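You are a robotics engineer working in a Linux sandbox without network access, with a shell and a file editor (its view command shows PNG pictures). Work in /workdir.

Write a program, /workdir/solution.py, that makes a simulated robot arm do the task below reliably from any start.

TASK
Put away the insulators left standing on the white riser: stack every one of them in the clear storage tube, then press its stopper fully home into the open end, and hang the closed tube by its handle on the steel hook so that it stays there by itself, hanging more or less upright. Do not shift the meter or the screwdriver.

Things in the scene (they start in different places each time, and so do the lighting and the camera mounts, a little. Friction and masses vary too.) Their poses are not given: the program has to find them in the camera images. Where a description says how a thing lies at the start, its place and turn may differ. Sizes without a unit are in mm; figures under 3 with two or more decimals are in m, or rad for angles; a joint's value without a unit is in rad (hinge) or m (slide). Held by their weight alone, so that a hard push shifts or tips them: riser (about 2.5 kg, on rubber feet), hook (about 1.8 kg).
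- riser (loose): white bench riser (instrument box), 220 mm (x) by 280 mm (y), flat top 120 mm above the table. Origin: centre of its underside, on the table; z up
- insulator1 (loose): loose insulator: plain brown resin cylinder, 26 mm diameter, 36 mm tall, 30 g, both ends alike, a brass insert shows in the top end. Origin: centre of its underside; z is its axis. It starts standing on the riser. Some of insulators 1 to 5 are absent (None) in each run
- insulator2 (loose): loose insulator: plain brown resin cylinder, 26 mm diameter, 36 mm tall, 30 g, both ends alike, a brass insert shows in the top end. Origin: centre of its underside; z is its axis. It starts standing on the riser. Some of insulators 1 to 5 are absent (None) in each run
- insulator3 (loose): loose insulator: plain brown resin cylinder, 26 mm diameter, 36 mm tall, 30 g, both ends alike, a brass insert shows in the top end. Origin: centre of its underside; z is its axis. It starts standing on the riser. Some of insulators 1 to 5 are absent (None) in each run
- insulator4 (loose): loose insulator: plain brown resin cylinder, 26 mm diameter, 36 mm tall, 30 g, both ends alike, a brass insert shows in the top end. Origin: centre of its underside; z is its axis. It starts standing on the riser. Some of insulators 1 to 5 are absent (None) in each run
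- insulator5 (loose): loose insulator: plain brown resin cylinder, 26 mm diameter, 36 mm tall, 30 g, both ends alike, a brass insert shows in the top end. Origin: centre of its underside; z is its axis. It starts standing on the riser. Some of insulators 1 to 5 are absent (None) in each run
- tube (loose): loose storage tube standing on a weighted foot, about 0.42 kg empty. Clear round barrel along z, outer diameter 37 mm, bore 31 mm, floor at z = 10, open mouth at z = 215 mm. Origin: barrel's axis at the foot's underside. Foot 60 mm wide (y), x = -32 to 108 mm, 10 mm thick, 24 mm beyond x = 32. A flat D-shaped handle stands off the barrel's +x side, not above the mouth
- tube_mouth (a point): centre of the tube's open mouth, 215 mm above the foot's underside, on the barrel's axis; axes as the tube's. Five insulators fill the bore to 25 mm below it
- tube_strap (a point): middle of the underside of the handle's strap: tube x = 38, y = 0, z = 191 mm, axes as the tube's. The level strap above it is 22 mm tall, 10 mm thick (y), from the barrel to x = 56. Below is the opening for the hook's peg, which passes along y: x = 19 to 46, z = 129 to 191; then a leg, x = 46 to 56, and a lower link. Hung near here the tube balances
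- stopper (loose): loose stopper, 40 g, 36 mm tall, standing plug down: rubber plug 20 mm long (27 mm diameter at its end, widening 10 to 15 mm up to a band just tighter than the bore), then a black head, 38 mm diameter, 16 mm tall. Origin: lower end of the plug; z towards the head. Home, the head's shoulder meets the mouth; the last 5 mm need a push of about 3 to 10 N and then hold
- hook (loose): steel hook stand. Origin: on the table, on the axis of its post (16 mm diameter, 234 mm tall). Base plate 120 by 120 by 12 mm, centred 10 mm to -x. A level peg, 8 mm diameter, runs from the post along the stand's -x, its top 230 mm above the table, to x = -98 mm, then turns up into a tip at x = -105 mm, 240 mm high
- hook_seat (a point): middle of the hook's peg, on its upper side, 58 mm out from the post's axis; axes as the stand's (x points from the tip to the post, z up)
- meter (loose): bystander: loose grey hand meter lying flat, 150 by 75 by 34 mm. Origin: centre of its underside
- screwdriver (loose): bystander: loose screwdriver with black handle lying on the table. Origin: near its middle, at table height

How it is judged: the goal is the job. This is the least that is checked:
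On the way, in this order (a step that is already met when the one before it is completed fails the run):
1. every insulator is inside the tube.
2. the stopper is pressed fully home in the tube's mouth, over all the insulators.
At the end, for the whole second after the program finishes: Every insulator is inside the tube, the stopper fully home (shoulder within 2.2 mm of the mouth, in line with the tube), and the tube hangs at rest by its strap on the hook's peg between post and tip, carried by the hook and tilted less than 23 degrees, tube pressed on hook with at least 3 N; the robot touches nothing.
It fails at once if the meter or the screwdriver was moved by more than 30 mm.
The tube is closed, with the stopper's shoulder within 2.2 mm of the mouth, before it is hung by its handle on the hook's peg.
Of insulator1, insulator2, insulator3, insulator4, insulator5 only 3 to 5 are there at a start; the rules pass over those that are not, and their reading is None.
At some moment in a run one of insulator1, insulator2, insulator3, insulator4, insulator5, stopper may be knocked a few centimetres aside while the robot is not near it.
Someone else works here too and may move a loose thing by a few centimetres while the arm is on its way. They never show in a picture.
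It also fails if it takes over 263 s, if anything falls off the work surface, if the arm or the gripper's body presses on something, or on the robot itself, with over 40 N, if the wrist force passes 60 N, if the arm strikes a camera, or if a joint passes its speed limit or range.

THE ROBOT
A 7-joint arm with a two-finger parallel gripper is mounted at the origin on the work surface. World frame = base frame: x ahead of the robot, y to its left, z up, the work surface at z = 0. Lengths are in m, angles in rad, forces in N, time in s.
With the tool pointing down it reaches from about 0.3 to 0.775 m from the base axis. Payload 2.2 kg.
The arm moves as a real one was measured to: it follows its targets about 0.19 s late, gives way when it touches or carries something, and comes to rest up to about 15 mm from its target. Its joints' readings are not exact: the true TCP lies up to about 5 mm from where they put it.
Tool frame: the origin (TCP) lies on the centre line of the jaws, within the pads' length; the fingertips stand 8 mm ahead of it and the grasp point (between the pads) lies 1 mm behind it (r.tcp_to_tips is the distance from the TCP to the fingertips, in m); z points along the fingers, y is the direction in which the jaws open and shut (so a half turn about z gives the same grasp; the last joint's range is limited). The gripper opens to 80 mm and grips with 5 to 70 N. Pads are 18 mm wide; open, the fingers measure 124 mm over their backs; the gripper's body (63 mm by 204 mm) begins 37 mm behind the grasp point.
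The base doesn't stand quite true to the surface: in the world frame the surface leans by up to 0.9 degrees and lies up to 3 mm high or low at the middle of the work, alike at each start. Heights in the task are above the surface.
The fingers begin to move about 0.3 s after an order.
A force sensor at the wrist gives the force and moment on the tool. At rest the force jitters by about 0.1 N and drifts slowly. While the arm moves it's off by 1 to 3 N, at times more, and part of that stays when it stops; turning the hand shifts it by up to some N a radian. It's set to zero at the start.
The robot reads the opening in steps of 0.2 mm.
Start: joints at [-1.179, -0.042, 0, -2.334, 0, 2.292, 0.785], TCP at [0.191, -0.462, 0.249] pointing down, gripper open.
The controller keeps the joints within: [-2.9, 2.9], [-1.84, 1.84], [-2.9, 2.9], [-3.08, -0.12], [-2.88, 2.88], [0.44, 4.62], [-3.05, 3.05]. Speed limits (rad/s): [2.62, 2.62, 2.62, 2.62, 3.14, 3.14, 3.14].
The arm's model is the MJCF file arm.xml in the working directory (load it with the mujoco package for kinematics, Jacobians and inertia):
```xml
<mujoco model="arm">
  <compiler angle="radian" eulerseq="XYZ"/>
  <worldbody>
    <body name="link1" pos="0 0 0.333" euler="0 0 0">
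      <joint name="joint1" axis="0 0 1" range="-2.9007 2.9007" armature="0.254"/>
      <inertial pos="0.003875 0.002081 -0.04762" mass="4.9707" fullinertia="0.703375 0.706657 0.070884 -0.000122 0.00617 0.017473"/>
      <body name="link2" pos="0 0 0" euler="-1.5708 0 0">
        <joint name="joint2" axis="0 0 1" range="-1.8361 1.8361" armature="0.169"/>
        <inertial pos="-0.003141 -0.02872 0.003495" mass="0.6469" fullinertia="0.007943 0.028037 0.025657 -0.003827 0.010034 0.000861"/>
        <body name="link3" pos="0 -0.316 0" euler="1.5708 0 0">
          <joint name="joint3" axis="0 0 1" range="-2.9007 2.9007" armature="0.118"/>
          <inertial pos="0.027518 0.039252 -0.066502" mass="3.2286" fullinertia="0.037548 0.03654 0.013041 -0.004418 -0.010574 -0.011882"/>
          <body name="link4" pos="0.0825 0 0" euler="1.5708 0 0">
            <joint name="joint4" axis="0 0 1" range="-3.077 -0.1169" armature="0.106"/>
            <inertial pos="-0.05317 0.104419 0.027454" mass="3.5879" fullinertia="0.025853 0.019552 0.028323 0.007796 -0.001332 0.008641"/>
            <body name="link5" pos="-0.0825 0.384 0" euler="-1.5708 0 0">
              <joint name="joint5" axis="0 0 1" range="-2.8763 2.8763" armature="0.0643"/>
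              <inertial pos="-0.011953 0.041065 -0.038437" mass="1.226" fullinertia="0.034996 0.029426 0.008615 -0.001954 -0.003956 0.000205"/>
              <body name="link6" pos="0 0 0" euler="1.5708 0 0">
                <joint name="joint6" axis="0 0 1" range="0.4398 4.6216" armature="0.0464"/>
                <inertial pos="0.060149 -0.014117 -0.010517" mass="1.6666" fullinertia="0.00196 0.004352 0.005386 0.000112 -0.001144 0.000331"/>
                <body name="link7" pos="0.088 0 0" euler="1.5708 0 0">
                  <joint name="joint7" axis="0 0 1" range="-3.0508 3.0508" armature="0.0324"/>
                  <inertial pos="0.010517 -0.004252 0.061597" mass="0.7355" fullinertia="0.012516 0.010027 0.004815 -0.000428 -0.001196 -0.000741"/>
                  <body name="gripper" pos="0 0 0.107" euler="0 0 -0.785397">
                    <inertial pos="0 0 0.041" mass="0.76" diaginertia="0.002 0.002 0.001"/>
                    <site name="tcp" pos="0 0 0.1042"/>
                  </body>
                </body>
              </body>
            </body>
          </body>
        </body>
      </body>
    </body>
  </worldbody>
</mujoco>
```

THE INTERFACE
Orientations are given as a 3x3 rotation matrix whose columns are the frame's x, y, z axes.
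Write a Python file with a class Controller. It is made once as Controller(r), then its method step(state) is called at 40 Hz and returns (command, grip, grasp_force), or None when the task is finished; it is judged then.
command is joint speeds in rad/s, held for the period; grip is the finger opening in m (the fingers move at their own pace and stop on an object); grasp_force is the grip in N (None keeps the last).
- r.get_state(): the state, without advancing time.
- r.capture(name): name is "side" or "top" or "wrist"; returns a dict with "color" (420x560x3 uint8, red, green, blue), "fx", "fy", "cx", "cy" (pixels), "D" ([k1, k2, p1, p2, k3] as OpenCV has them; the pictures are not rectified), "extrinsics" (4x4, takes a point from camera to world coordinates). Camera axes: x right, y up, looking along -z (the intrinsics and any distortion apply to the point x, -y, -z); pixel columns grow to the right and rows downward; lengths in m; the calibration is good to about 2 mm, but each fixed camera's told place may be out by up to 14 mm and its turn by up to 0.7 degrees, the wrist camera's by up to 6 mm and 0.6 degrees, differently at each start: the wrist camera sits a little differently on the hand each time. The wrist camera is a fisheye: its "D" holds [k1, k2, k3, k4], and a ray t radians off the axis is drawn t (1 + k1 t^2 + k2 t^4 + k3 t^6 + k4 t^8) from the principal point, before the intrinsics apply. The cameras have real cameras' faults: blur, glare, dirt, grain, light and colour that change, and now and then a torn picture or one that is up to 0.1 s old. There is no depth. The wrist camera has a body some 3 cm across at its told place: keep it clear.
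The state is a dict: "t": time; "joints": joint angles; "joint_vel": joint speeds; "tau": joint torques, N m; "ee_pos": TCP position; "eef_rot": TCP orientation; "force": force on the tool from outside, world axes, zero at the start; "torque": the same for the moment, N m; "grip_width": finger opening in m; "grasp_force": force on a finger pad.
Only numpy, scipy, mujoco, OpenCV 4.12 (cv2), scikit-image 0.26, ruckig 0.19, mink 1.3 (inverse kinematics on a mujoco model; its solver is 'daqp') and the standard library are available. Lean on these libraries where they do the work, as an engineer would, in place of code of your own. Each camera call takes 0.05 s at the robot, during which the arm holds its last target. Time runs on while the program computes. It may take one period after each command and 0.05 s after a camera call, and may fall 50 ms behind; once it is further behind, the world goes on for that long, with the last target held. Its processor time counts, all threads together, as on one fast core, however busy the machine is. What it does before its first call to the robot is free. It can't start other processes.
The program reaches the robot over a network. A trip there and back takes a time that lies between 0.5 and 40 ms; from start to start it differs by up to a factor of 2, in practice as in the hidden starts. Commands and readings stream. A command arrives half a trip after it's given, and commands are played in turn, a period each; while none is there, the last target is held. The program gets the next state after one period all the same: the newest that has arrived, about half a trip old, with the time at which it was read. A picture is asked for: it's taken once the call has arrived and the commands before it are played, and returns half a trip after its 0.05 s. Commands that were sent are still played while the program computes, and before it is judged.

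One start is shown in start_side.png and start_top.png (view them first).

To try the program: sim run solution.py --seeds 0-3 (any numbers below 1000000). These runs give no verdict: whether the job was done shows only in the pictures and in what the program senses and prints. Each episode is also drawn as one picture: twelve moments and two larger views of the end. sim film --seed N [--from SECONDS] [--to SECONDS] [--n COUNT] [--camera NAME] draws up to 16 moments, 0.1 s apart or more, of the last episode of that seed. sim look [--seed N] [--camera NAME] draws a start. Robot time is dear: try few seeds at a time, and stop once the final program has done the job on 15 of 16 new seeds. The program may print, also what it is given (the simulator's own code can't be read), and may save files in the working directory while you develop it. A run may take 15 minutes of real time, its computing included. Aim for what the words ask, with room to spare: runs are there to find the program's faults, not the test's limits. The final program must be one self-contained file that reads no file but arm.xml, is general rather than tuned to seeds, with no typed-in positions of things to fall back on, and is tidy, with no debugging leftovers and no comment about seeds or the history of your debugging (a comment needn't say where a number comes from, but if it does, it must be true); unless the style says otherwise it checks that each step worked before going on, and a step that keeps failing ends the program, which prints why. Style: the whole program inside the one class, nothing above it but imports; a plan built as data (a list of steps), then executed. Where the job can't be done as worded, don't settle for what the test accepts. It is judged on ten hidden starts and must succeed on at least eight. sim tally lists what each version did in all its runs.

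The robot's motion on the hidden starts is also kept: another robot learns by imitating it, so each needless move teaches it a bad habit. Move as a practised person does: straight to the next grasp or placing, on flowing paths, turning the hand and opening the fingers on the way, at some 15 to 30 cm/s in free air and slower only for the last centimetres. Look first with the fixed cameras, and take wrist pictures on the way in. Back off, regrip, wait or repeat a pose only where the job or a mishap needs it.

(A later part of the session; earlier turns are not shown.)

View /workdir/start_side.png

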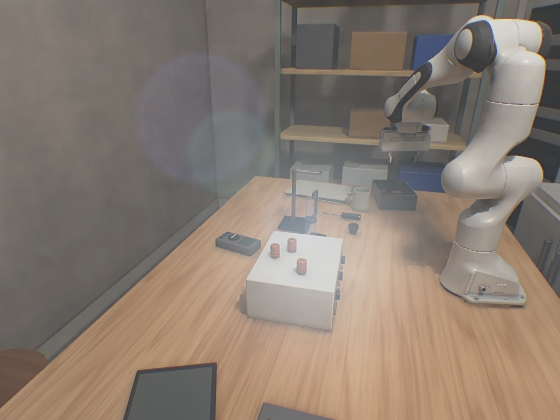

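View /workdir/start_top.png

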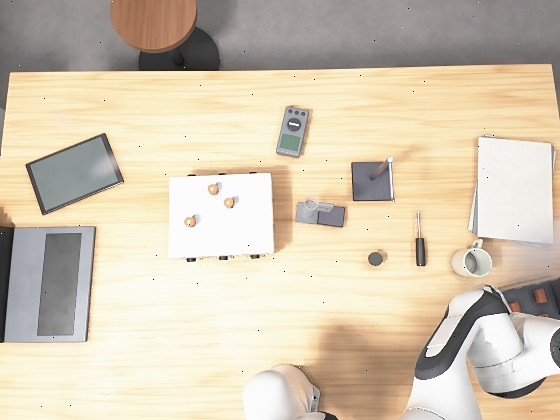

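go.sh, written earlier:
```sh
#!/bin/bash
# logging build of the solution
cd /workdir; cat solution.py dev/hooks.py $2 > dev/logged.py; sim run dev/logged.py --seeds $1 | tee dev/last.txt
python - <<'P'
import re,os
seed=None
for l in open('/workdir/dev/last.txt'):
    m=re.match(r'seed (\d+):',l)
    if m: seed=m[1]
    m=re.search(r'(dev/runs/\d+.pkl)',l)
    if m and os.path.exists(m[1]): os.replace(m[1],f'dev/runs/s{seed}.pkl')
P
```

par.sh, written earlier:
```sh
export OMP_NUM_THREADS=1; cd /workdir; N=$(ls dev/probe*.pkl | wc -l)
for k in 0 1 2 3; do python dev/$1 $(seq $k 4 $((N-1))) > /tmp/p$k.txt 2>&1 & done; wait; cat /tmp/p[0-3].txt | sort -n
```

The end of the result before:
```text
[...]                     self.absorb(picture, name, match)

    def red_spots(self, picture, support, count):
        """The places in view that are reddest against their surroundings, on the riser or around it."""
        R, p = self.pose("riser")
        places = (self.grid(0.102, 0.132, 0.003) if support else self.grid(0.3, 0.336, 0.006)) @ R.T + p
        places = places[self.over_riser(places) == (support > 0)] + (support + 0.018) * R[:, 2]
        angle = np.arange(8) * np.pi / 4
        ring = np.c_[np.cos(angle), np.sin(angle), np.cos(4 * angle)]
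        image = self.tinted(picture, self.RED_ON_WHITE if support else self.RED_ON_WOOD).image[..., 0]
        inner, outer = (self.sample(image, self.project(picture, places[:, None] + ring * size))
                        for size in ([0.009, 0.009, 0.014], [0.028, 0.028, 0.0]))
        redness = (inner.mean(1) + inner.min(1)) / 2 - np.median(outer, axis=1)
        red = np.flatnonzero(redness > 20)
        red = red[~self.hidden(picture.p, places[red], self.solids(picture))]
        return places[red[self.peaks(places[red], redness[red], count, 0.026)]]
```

```bash
cd /workdir && cat dev/go.sh dev/t21.py dev/t22.py dev/par.sh; cat dev/sum.py; bash dev/go.sh 304,212
```

```text
#!/bin/bash
# logging build of the solution
cd /workdir; cat solution.py dev/hooks.py $2 > dev/logged.py; sim run dev/logged.py --seeds $1 | tee dev/last.txt
python - <<'P'
import re,os
seed=None
for l in open('/workdir/dev/last.txt'):
    m=re.match(r'seed (\d+):',l)
    if m: seed=m[1]
    m=re.search(r'(dev/runs/\d+.pkl)',l)
    if m and os.path.exists(m[1]): os.replace(m[1],f'dev/runs/s{seed}.pkl')
P
from rp import *
rng=np.random.default_rng(0)
def test(c,tag):
    c.strokes=[]; tp=c.pose('tube')[1]; c.held=None; c.origin=np.r_[tp+[0,0,.227],0,0,c.drop_yaw(0.)] if not hasattr(c,'_y') else np.r_[tp+[0,0,.227],0,0,c._y]
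    for n in c.insulators(): del c.things[n]
    g=c.GRASPS['stopper']; c.grip=g.opening; t=time.process_time(); yaw,tilt=drain(c.pick_attitude('stopper',g)); t1=time.process_time()-t
    po=c.hand_over('stopper',[0,0,g.height],yaw,tilt=tilt); col=po+np.outer(np.arange(0,.2,.01),[0,0,1,0,0,0]); room=c.clearance(col,c.hand_boxes(g.opening),c.obstacles('stopper'))
    y0=c.origin[5]; t=time.process_time(); e=drain(c.swing_to(po+[0,0,.026,0,0,0])); t2=time.process_time()-t
    path=c.origin+c.travel(c.strokes,np.arange(c.now,e,.03)); pr=c.clearance(path[8:],c.hand_boxes(g.opening),c.obstacles('stopper')); q=c.joints_for(po)
    return f'{tag} turn {yaw-y0:5.2f} tilt {tilt:5.2f} room {room*1e3:3.0f} path {pr*1e3:3.0f} q5,6 {q[4:6]} cpu {t1:.2f} {t2:.2f}',tilt,min(room,pr)
for i in map(int,sys.argv[1:]):
    st,d=pickle.load(open(f'dev/probe{i}.pkl','rb')); c=Controller(R(st,d)); drain(c.survey()); c.origin[5]=0
    s,tl,r=test(c,f'{i}')
    if tl or r<.02: print(s)
    ix=c.things['stopper'].index[:2]; b=c.x[ix].copy()
    for j in range(2):
        a=rng.uniform(0,6.28); c.x[ix]=b+.08*np.array([np.cos(a),np.sin(a)])
        if np.linalg.norm(c.obstacles('stopper')[:,:2]-c.x[ix],axis=1).min()<.02: continue
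        s,tl,r=test(c,f'{i} knocked')
        if r<.008: print(s)
from rp import *
L=[]
for i in map(int,sys.argv[1:]):
    st,d=pickle.load(open(f'dev/probe{i}.pkl','rb')); c=Controller(R(st,d)); drain(c.survey()); tp=c.pose('tube')[1]; c.origin=np.r_[tp+[0,0,.227],0,0,c.drop_yaw(0.)]
    g=c.GRASPS['stopper']; yaw,tilt=drain(c.pick_attitude('stopper',g)); po=c.hand_over('stopper',[0,0,g.height],yaw,tilt=tilt); col=po+np.outer(np.arange(0,.2,.01),[0,0,1,0,0,0])
    s=''
    for n in ('tube','hook','riser'):
        pts=c.shapes[n].cloud@c.pose(n)[0].T+c.pose(n)[1]; w=c.clearance(col,np.array([[0,0,1,0,0,0.]]),pts); sk=c.WRIST_SKIN; c.WRIST_SKIN=-1
        s+=f' {n} wrist {w*1e3:.0f} boxes {[round(c.clearance(col,b[None],pts)*1e3) for b in c.hand_boxes(g.opening)[:4]]}'; c.WRIST_SKIN=sk
    print(i,round(yaw,2),tilt,s)
    im=overlay(c,c.photo('top'),2)[160:620,300:900].copy(); cv2.putText(im,str(i),(5,20),0,.7,(255,255,255),2); L.append(im)
sheet(L)
export OMP_NUM_THREADS=1; cd /workdir; N=$(ls dev/probe*.pkl | wc -l)
for k in 0 1 2 3; do python dev/$1 $(seq $k 4 $((N-1))) > /tmp/p$k.txt 2>&1 & done; wait; cat /tmp/p[0-3].txt | sort -n
import pickle,sys,re,numpy as np
for sd in sys.argv[1:]:
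    d=pickle.load(open(f'/workdir/dev/runs/s{sd}.pkl','rb')); print('#### seed',sd,len(d['pics']),'pics')
    prev=None
    for e in d['ev']:
        if re.search('ENTRY|PROUD|SEAT|MOVED',e): print(e)
    H=[e for e in d['ev'] if 'HUNG' in e]
    if H: print(H[0],'| looks',len(H)-1,'until',H[-1][:6], 'ptp',np.ptp([[float(x) for x in re.search(r'\[(.*)\]',h)[1].split()] for h in H[1:]],axis=0) if H[1:] else '')
seed 304: ran (61.0 s, 0.41 s of it while the program computed)
  peaks (forces smoothed over 0.04 s; joint_speed as a share of its limit): {'wrist_N': 20.69, 'joint_speed': 0.64}
  printed:
    Done after 59.6 s: 5 insulators in the closed tube, which hangs on the hook.
    dev/runs/225050884.pkl mount [-3.6  4.  -2.4  9.3 -1.7 -5.3] joints [  1.5  -1.1   1.8   0.7  11.6   1.8 -13.1] plane [-1.4 19.8 -0.7] swell -0.38
seed 212: ran (51.35 s, 0.64 s of it while the program computed)
  peaks (forces smoothed over 0.04 s; joint_speed as a share of its limit): {'wrist_N': 19.87, 'joint_speed': 0.65}
  printed:
    Done after 50.0 s: 5 insulators in the closed tube, which hangs on the hook.
    dev/runs/225009932.pkl mount [ 5.6  3.3 -0.2  4.5  8.2 -0.8] joints [-0.6 -0.5 -0.3  1.6 12.  -1.2 -9.3] plane [-0.4 18.6  0.3] swell -0.25
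seed 212 drawn, picture: /workdir/pics/film_87_212.png
seed 304 drawn, picture: /workdir/pics/film_87_304.png
2 run
```

```bash
cd /workdir && python dev/sum.py 304 212; python dev/ev.py 304 30 50 | cut -c1-200 | tail -60
```

View /workdir/pics/film_87_304.png

```text
#### seed 304 150 pics
  8.98 ENTRY track [-0.7 -0.1] F=[-0.  -0.1 -0.4]
 16.07 ENTRY track [-0.3  0.1] F=[ 0.  -0.2 -0.5]
 22.48 ENTRY track [-0.1  0. ] F=[-0.1 -0.1 -0.5]
 27.85 ENTRY track [0.1 0.2] F=[-0.1 -0.2  0.1]
 33.93 ENTRY track [-0.2  0.2] F=[ 0.  -0.4 -0.2]
 45.17 ENTRY track [-0.   0.5] F=[ 0.7  0.1 -0.5]
 45.80 PROUD -0.9 F=[-1.8  0.5 20.2]
 50.78 SEAT dz=-1.5 F=[-0.3  1.4  1.1]
 52.12 HUNG q=0.64 p=[-3.85 -3.51 -1.96] tilt=1.0 | looks 84 until  59.61 ptp [3.11 9.99 1.77]
#### seed 212 84 pics
  8.34 ENTRY track [ 0.2 -0.1] F=[-0.2  0.1 -0.5]
 13.85 ENTRY track [0.3 0. ] F=[-0.   0.2 -0.8]
 19.23 ENTRY track [0.2 0.1] F=[-0.   0.1 -0.8]
 25.47 ENTRY track [0.3 0.2] F=[ 0.2 -0.  -0.5]
 30.57 ENTRY track [0.3 0.2] F=[-0.3  0.3 -0.7]
 40.52 ENTRY track [-0.3  0.3] F=[-0.9  0.3  0. ]
 41.20 PROUD 0.0 F=[ 0.1 -0.8 18.7]
 46.61 SEAT dz=0.0 F=[-1.7 -0.1 -0.9]
 47.95 HUNG q=0.58 p=[-3.88 -1.45 -2.44] tilt=0.3 | looks 23 until  49.96 ptp [2.28 3.9  0.8 ]
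 34.50 PIC 53 top
 34.50    riser q=0.84 sh=1.00 L=373 sur=2.8 lag=4 d=[0.2 0.  0.1 0. ]
 34.50 === pick
 37.77 PIC 54 wrist v=0.069
 37.77    stopper q=0.97 sh=1.00 L=60 sur=0.0 lag=3 d=[ 0. -0.  0.  0.]
 37.77    hook q=0.76 sh=1.00 L=558 sur=1.5 lag=-0 d=[ 0.   0.   0.1 -0. ]
 37.77    tube q=0.70 sh=0.91 L=367 sur=1.0 lag=-1 d=[ 0.   0.   0.1 -0. ]
 37.77 stroke [ 0.   0.  -0.1  0.2 -0.  -0.1]
 38.51 PIC 55 wrist v=0.069
 38.51    stopper q=0.97 sh=1.00 L=62 sur=0.0 lag=1 d=[ 0.  0.  0. -0.]
 38.51    hook q=0.79 sh=0.94 L=480 sur=0.8 lag=2 d=[ 0.   0.1  0.  -0. ]
 38.51    riser q=0.54 sh=0.67 L=235 sur=0.1 lag=3 d=[-0.  0.  0. -0.]
 38.51    tube q=0.56 sh=1.00 L=441 sur=2.8 lag=2 d=[ 0.   0.  -0.6 -0. ]
 38.51 stroke [ 0.   0.1 -0.1  0.5 -0.2 -0. ]
 39.27 PIC 56 wrist v=0.201
 39.27      weak riser None
 39.27    stopper q=0.91 sh=1.00 L=85 sur=0.1 lag=3 d=[ 0.1  0.  -0.   0. ]
 39.27    tube q=0.66 sh=0.69 L=537 sur=3.8 lag=-4 d=[0.  0.  1.6 0. ]
 39.27 stroke [ 0.1  0.2 -0.1 -0.3 -1.8 -0.2]
 39.77 PIC 57 wrist v=0.136
 39.77    stopper q=0.79 sh=1.00 L=148 sur=0.3 lag=11 d=[ 0.   0.1 -0.  -0. ]
 39.77 stroke [-0.   0.2 -0.1  0.3 -0.   0.2]
 39.77 stroke [  0.4   0.  -24.    0.2  -0.2   0.2]
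 40.83 PIC 58 wrist v=0.000
 40.83    pads q=0.97 sh=1.00 L=40 sur=0.3 lag=0 d=[-0. -0. -0.]
 40.83    held q=0.77 sh=0.82 L=160 sur=3.5 lag=0 d=[0.5 0.  1.5]
 40.83 === press_stopper
 42.74 PIC 59 wrist v=0.200
 42.74      weak riser None
 42.74    tube q=0.58 sh=0.66 L=564 sur=0.4 lag=2 d=[ 0.1  0.   1.3 -0. ]
 42.74 stroke [ 0.   0.  -0.  -0.8 -0.2 -0.1]
 43.48 PIC 60 wrist v=0.231
 43.48    hook q=0.84 sh=1.00 L=403 sur=0.2 lag=-1 d=[-0. -0.  0. -0.]
 43.48    riser q=0.70 sh=0.88 L=301 sur=0.0 lag=1 d=[-0.  0.  0. -0.]
 43.48    tube q=0.67 sh=1.00 L=312 sur=0.3 lag=1 d=[0.  0.  0.2 0. ]
 43.48 stroke [ 0.  -0.  -0.   0.1 -0.  -0. ]
 44.14 PIC 61 wrist v=0.065
 44.14    tube q=0.54 sh=0.67 L=219 sur=7.5 lag=-21 d=[0.2 0.1 4.  0. ]
 44.14 stroke [ 0.3  0.1 -0.1  1.3 -1.3 -0.2]
 44.48 PIC 62 wrist v=0.005
 44.48    tube q=0.58 sh=0.67 L=217 sur=10.7 lag=8 d=[0.2 0.  2.7 0. ]
 44.48 stroke [ 0.  -0.1  0.   2.1 -1.9 -0.4]
 44.48 stroke [  0.7   0.1 -34.    0.3  -0.1   0.7]
 45.17 PIC 63 wrist v=0.056
 45.17    tube q=0.65 sh=0.66 L=227 sur=3.0 lag=-2 d=[-0.1 -0.   2.2 -0. ]
 45.17 ENTRY track [-0.   0.5] F=[ 0.7  0.1 -0.5]
 45.80 PROUD -0.9 F=[-1.8  0.5 20.2]
 46.23 stroke [ -37.1   -3.9    0.    20.2 -158.6   12.3]
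 46.23 stroke [  0.   0. -26.   0.  -0.   0.]
 46.23 === take_tube
 47.58 === hang_tube
 48.44 PIC 64 wrist v=0.225
 48.44    hook q=0.76 sh=1.00 L=456 sur=0.2 lag=-0 d=[ 0.  0.  0. -0.]
 48.44    riser q=0.70 sh=0.95 L=320 sur=0.1 lag=-1 d=[-0. -0.  0. -0.]
 48.44 stroke [ 0. -0. -0. -0.  0.  0.]
 48.93 PIC 65 wrist v=0.110
 48.93    hook q=0.85 sh=1.00 L=448 sur=1.3 lag=14 d=[-0.2  0.   0.1 -0. ]
 48.93 stroke [-0.  -0.1  0.  -0.4  0.4  0.2]
 48.93 stroke [ 88.3 -25.9   1.7  -1.3   0.3  -0.7]
 49.78 stroke [  1.8   4.4 -28.    0.3  -0.3   0.6]
```

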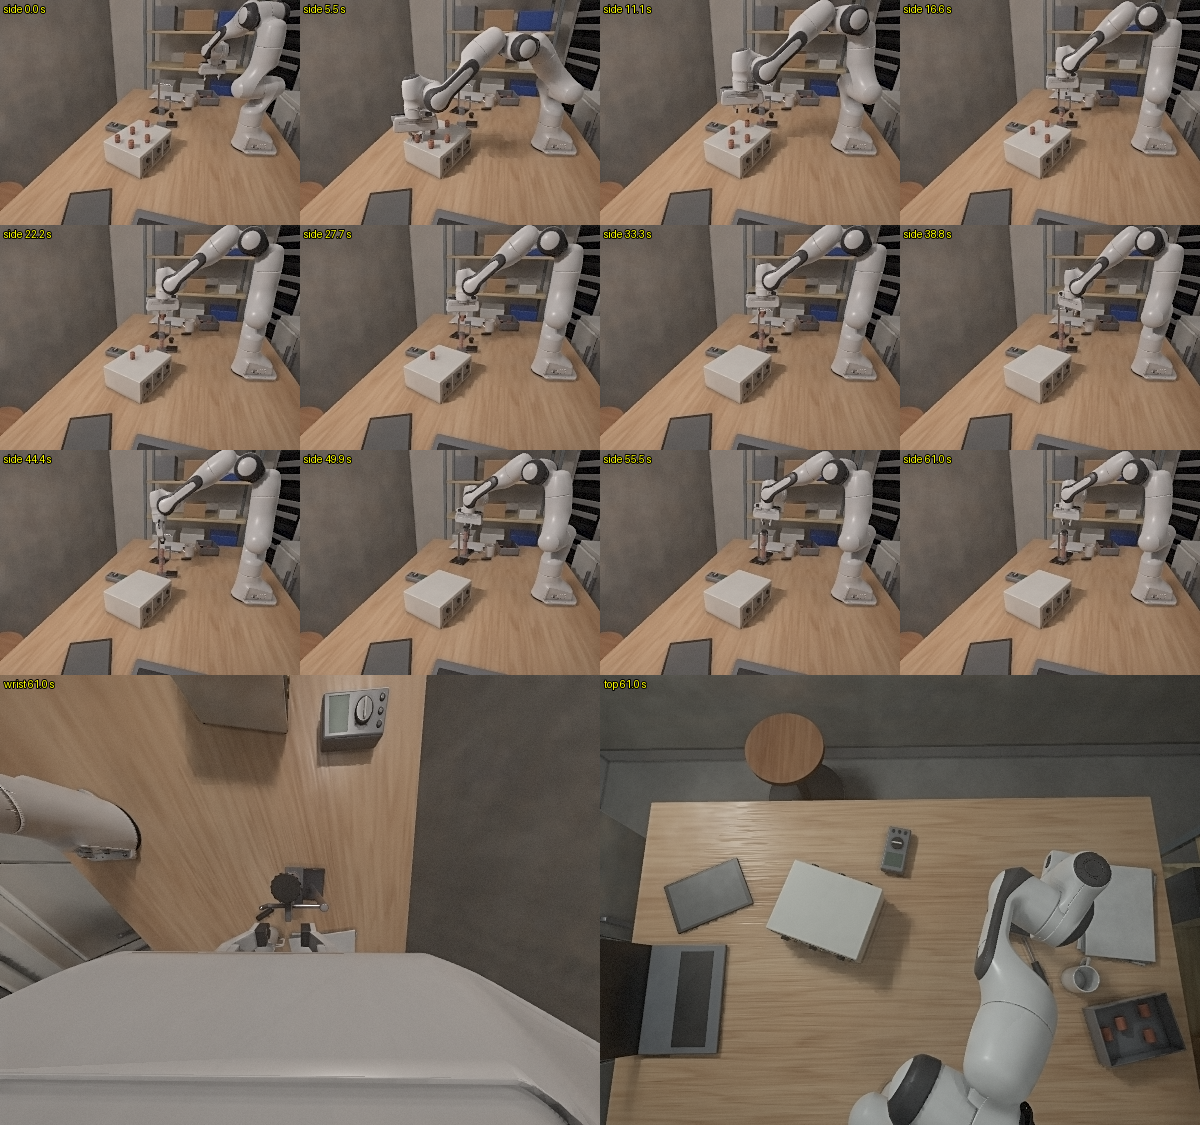

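```bash
cd /workdir && export OMP_NUM_THREADS=1; python dev/t22.py 43 18; cat dev/rp.py | head -60; cat dev/hooks.py | head -80
```

View /workdir/dev/T.png

```text
43 0.3 0.0  tube wrist 0 boxes [16, 69, 113, 128] hook wrist 0 boxes [0, 0, 22, 0] riser wrist 114 boxes [137, 188, 224, 269]
18 1.65 -0.32  tube wrist 20 boxes [68, 19, 12, 106] hook wrist 99 boxes [63, 66, 126, 42] riser wrist 181 boxes [272, 247, 223, 335]
from off import *
from types import SimpleNamespace as NS
def load(seed): return pickle.load(open(f'/workdir/dev/runs/s{seed}.pkl','rb'))
_c=None
def restore(d,k):
    global _c
    p=d['pics'][k]
    if _c is None: _c=Controller(R(p['state'],{}))
    c=_c; c.r=R(p['state'],{p['cam']:[p['shot']]}); c.mount=d['mount']; c.x=p['x'].copy(); c.P=p['P'].copy()
    c.things={n:NS(**{'votes':np.array([999.]),**t}) for n,t in p['things'].items()}; c.held=p['held']; c.held_turn=p['turn'] if p['turn'] is not None else np.diag([1.,-1,-1])
    for a,v in p.get('attrs',{}).items(): setattr(c,a,v)
    pic=c.photo(p['cam']); c.x=p['x'].copy(); c.P=p['P'].copy()
    if p['cam']=='wrist': pic.q=p['q']; pic.twist=p['twist']
    c.place_camera(pic); return c,pic
def drain(g):
    try:
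        while True: next(g)
    except StopIteration as e: return e.value
def show(c,pic,m,z=4,W=150,txt=''):
    im=cv2.resize(pic.image.clip(0,255).astype(np.uint8),None,fx=z,fy=z,interpolation=cv2.INTER_CUBIC)
    if m is None: return im[:W*z,:W*z]
    px=c.project(pic,m.points@m.R.T+m.p)
    for a,f in zip(px,m.fit/m.size): cv2.circle(im,tuple(((a+.5)*z-.5).round().astype(int)),1,(0,255,0) if f>.6 else (255,255,0) if f>.3 else (255,0,0),-1)
    u,v=np.clip((px.min(0)+px.max(0))/2-W/2,0,[560-W,420-W]).astype(int)*z
    im=im[v:v+W*z,u:u+W*z].copy(); cv2.putText(im,f'{txt} q={m.quality:.2f}',(5,20),0,.7,(255,255,255),2); return im
def sheet(L,n=3,fn='T'):
    while len(L)%n: L.append(L[0]*0)
    cv2.imwrite(f'/workdir/dev/{fn}.png',np.vstack([np.hstack(L[k:k+n]) for k in range(0,len(L),n)])[...,::-1])
if __name__=='__main__':
    L=[]
    for a in sys.argv[2:]:
        seed,k=a.split(':'); c,pic=restore(load(seed),int(k)); n=sys.argv[1]
        m=c.fit(pic,c.things[n].kind,*c.pose(n),c.solids(pic,n)); L.append(show(c,pic,m,txt=a))
    sheet(L)

import pickle as _pk, os as _os
_Base=Controller
class _Rec:
    def __init__(s,r,c): s.r=r; s.c=c; s.tcp_to_tips=r.tcp_to_tips
    def get_state(s): return s.r.get_state()
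    def capture(s,n):
        f=s.r.capture(n); s.c.shots.append(f); return f
class Controller(_Base):
    def __init__(s,r):
        s.shots=[]; s.pics=[]; s.log=[]; s.ev=[]; s.cur=None
        super().__init__(_Rec(r,s))
    def note(s,m): s.ev.append(f'{s.now:6.2f} {m}')
    def photo(s,cam):
        p=super().photo(cam); s.note(f'PIC {len(s.pics)} {cam}'+(f' v={np.linalg.norm(p.twist[:3]):.3f}' if cam=='wrist' else ''))
        s.pics.append(dict(shot=s.shots[-1],t=s.now,cam=cam,q=getattr(p,'q',None),twist=getattr(p,'twist',None),x=s.x.copy(),P=s.P.copy(),things={k:dict(vars(v),votes=v.votes.copy()) for k,v in s.things.items()},held=s.held,turn=getattr(s,'held_turn',None),state=s.state,m=[]))
        return p
    def fit(s,pic,kind,*a,**k):
        m=super().fit(pic,kind,*a,**k)
        if len(s.pics)>1 and not s.convincing(m,kind,.1): s.note(f'     weak {kind} '+(f'q={m.quality:.2f} sh={m.share:.2f} L={m.length:.0f}' if m else 'None'))
        return m
    def absorb(s,pic,name,m,limit=np.inf):
        b=s.x.copy(); ok=super().absorb(pic,name,m,limit); d=s.x-b
        i=s.things[name].index if name in s.things else s.HELD if name=='held' else s.MOUNT[:3]
        s.note(f'   {name} q={m.quality:.2f} sh={m.share:.2f} L={m.length:.0f} sur={m.surprise:.1f} lag={s.x[32]*1e3:.0f} d={np.round(d[i]*1e3,1)}'+('' if ok else ' REJECT'))
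        s.pics[-1]['m'].append((name,m.pixels,m.weights,ok)); return ok
    def stroke_to(s,t,v,start=-np.inf):
        s.note(f'stroke {np.round((t-s.goal())*1e3,1)}'); return super().stroke_to(t,v,start)
    def step(s,st):
        t0=time.process_time()
        try: out=super().step(st)
        except Exception:
            import traceback; print(traceback.format_exc()); out=None
        fr=s.job.gi_yieldfrom; nm=fr.gi_code.co_name if fr else None
        if fr is not s.cur: s.cur=fr; s.note(f'=== {nm}')
        due=(s.origin+s.travel(s.strokes,np.array([s.now-s.DELAY])))[0]
        gap=s.gap() if s.held in('insulator','stopper') and 'tube' in s.things else np.nan
        s.log.append(dict(s.state,due=due,cmd=out[0] if out else np.zeros(7),cpu=time.process_time()-t0,gap=gap,step=nm,grip=s.grip,lift=s.lift))
        if out is None:
            key=s.shots[0]['extrinsics'][:3,3].sum()
            fn=f'dev/runs/{int(time.time()*1e3)%10**9}.pkl'
            for p in s.pics[78:-4]: p['shot']=dict(p['shot'],color=np.zeros((4,4,3),np.uint8))
            _pk.dump(dict(log=s.log,pics=s.pics,ev=s.ev,x=s.x,P=s.P,mount=getattr(s,'mount',None)),open(fn,'wb'))
            print(fn,'mount',np.round(s.x[:6]*1e3,1),'joints',np.round(s.x[12:19]*1e3,1),'plane',np.round(s.x[19:22]*1e3,1),'swell',s.x[22].round(2))
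        return out
    def enter_mouth(s,depth,yaw):
        r=yield from super().enter_mouth(depth,yaw)
        if r is None:
            R,p=s.pose('tube'); d=(s.held_pose(*s.hand())[1]-p)@R; s.note(f'ENTRY track {np.round(d[:2]*1e3,1)} F={np.round(s.force(),1)}')
        return r
    def open_fingers(s,o):
        if s.held=='stopper': s.note(f'PROUD {(s.gap()+.02)*1e3:.1f} F={np.round(s.force(),1)}')
        if s.held=='closed tube': s.note(f"SEAT dz={(s.state['ee_pos'][2]-s.goal()[2])*1e3:.1f} F={np.round(s.force(),1)}")
        yield from super().open_fingers(o)
    def align(s,pic,shape,*a,**k):
        m=super().align(pic,shape,*a,**k)
        if s.hung is not None and m: s.note(f'HUNG q={m.quality:.2f} p={np.round((m.p-s.hung[1])*1e3,2)} tilt={np.degrees(np.arccos(m.R[2,2])):.1f}')
        return m
    def displace(s,pic,n,m,o):
        s.note(f'MOVED {n} way{m.way} {np.round((m.p-s.pose(n)[1])*1e3,1)}'); _Base.displace(s,pic,n,m,o)
```

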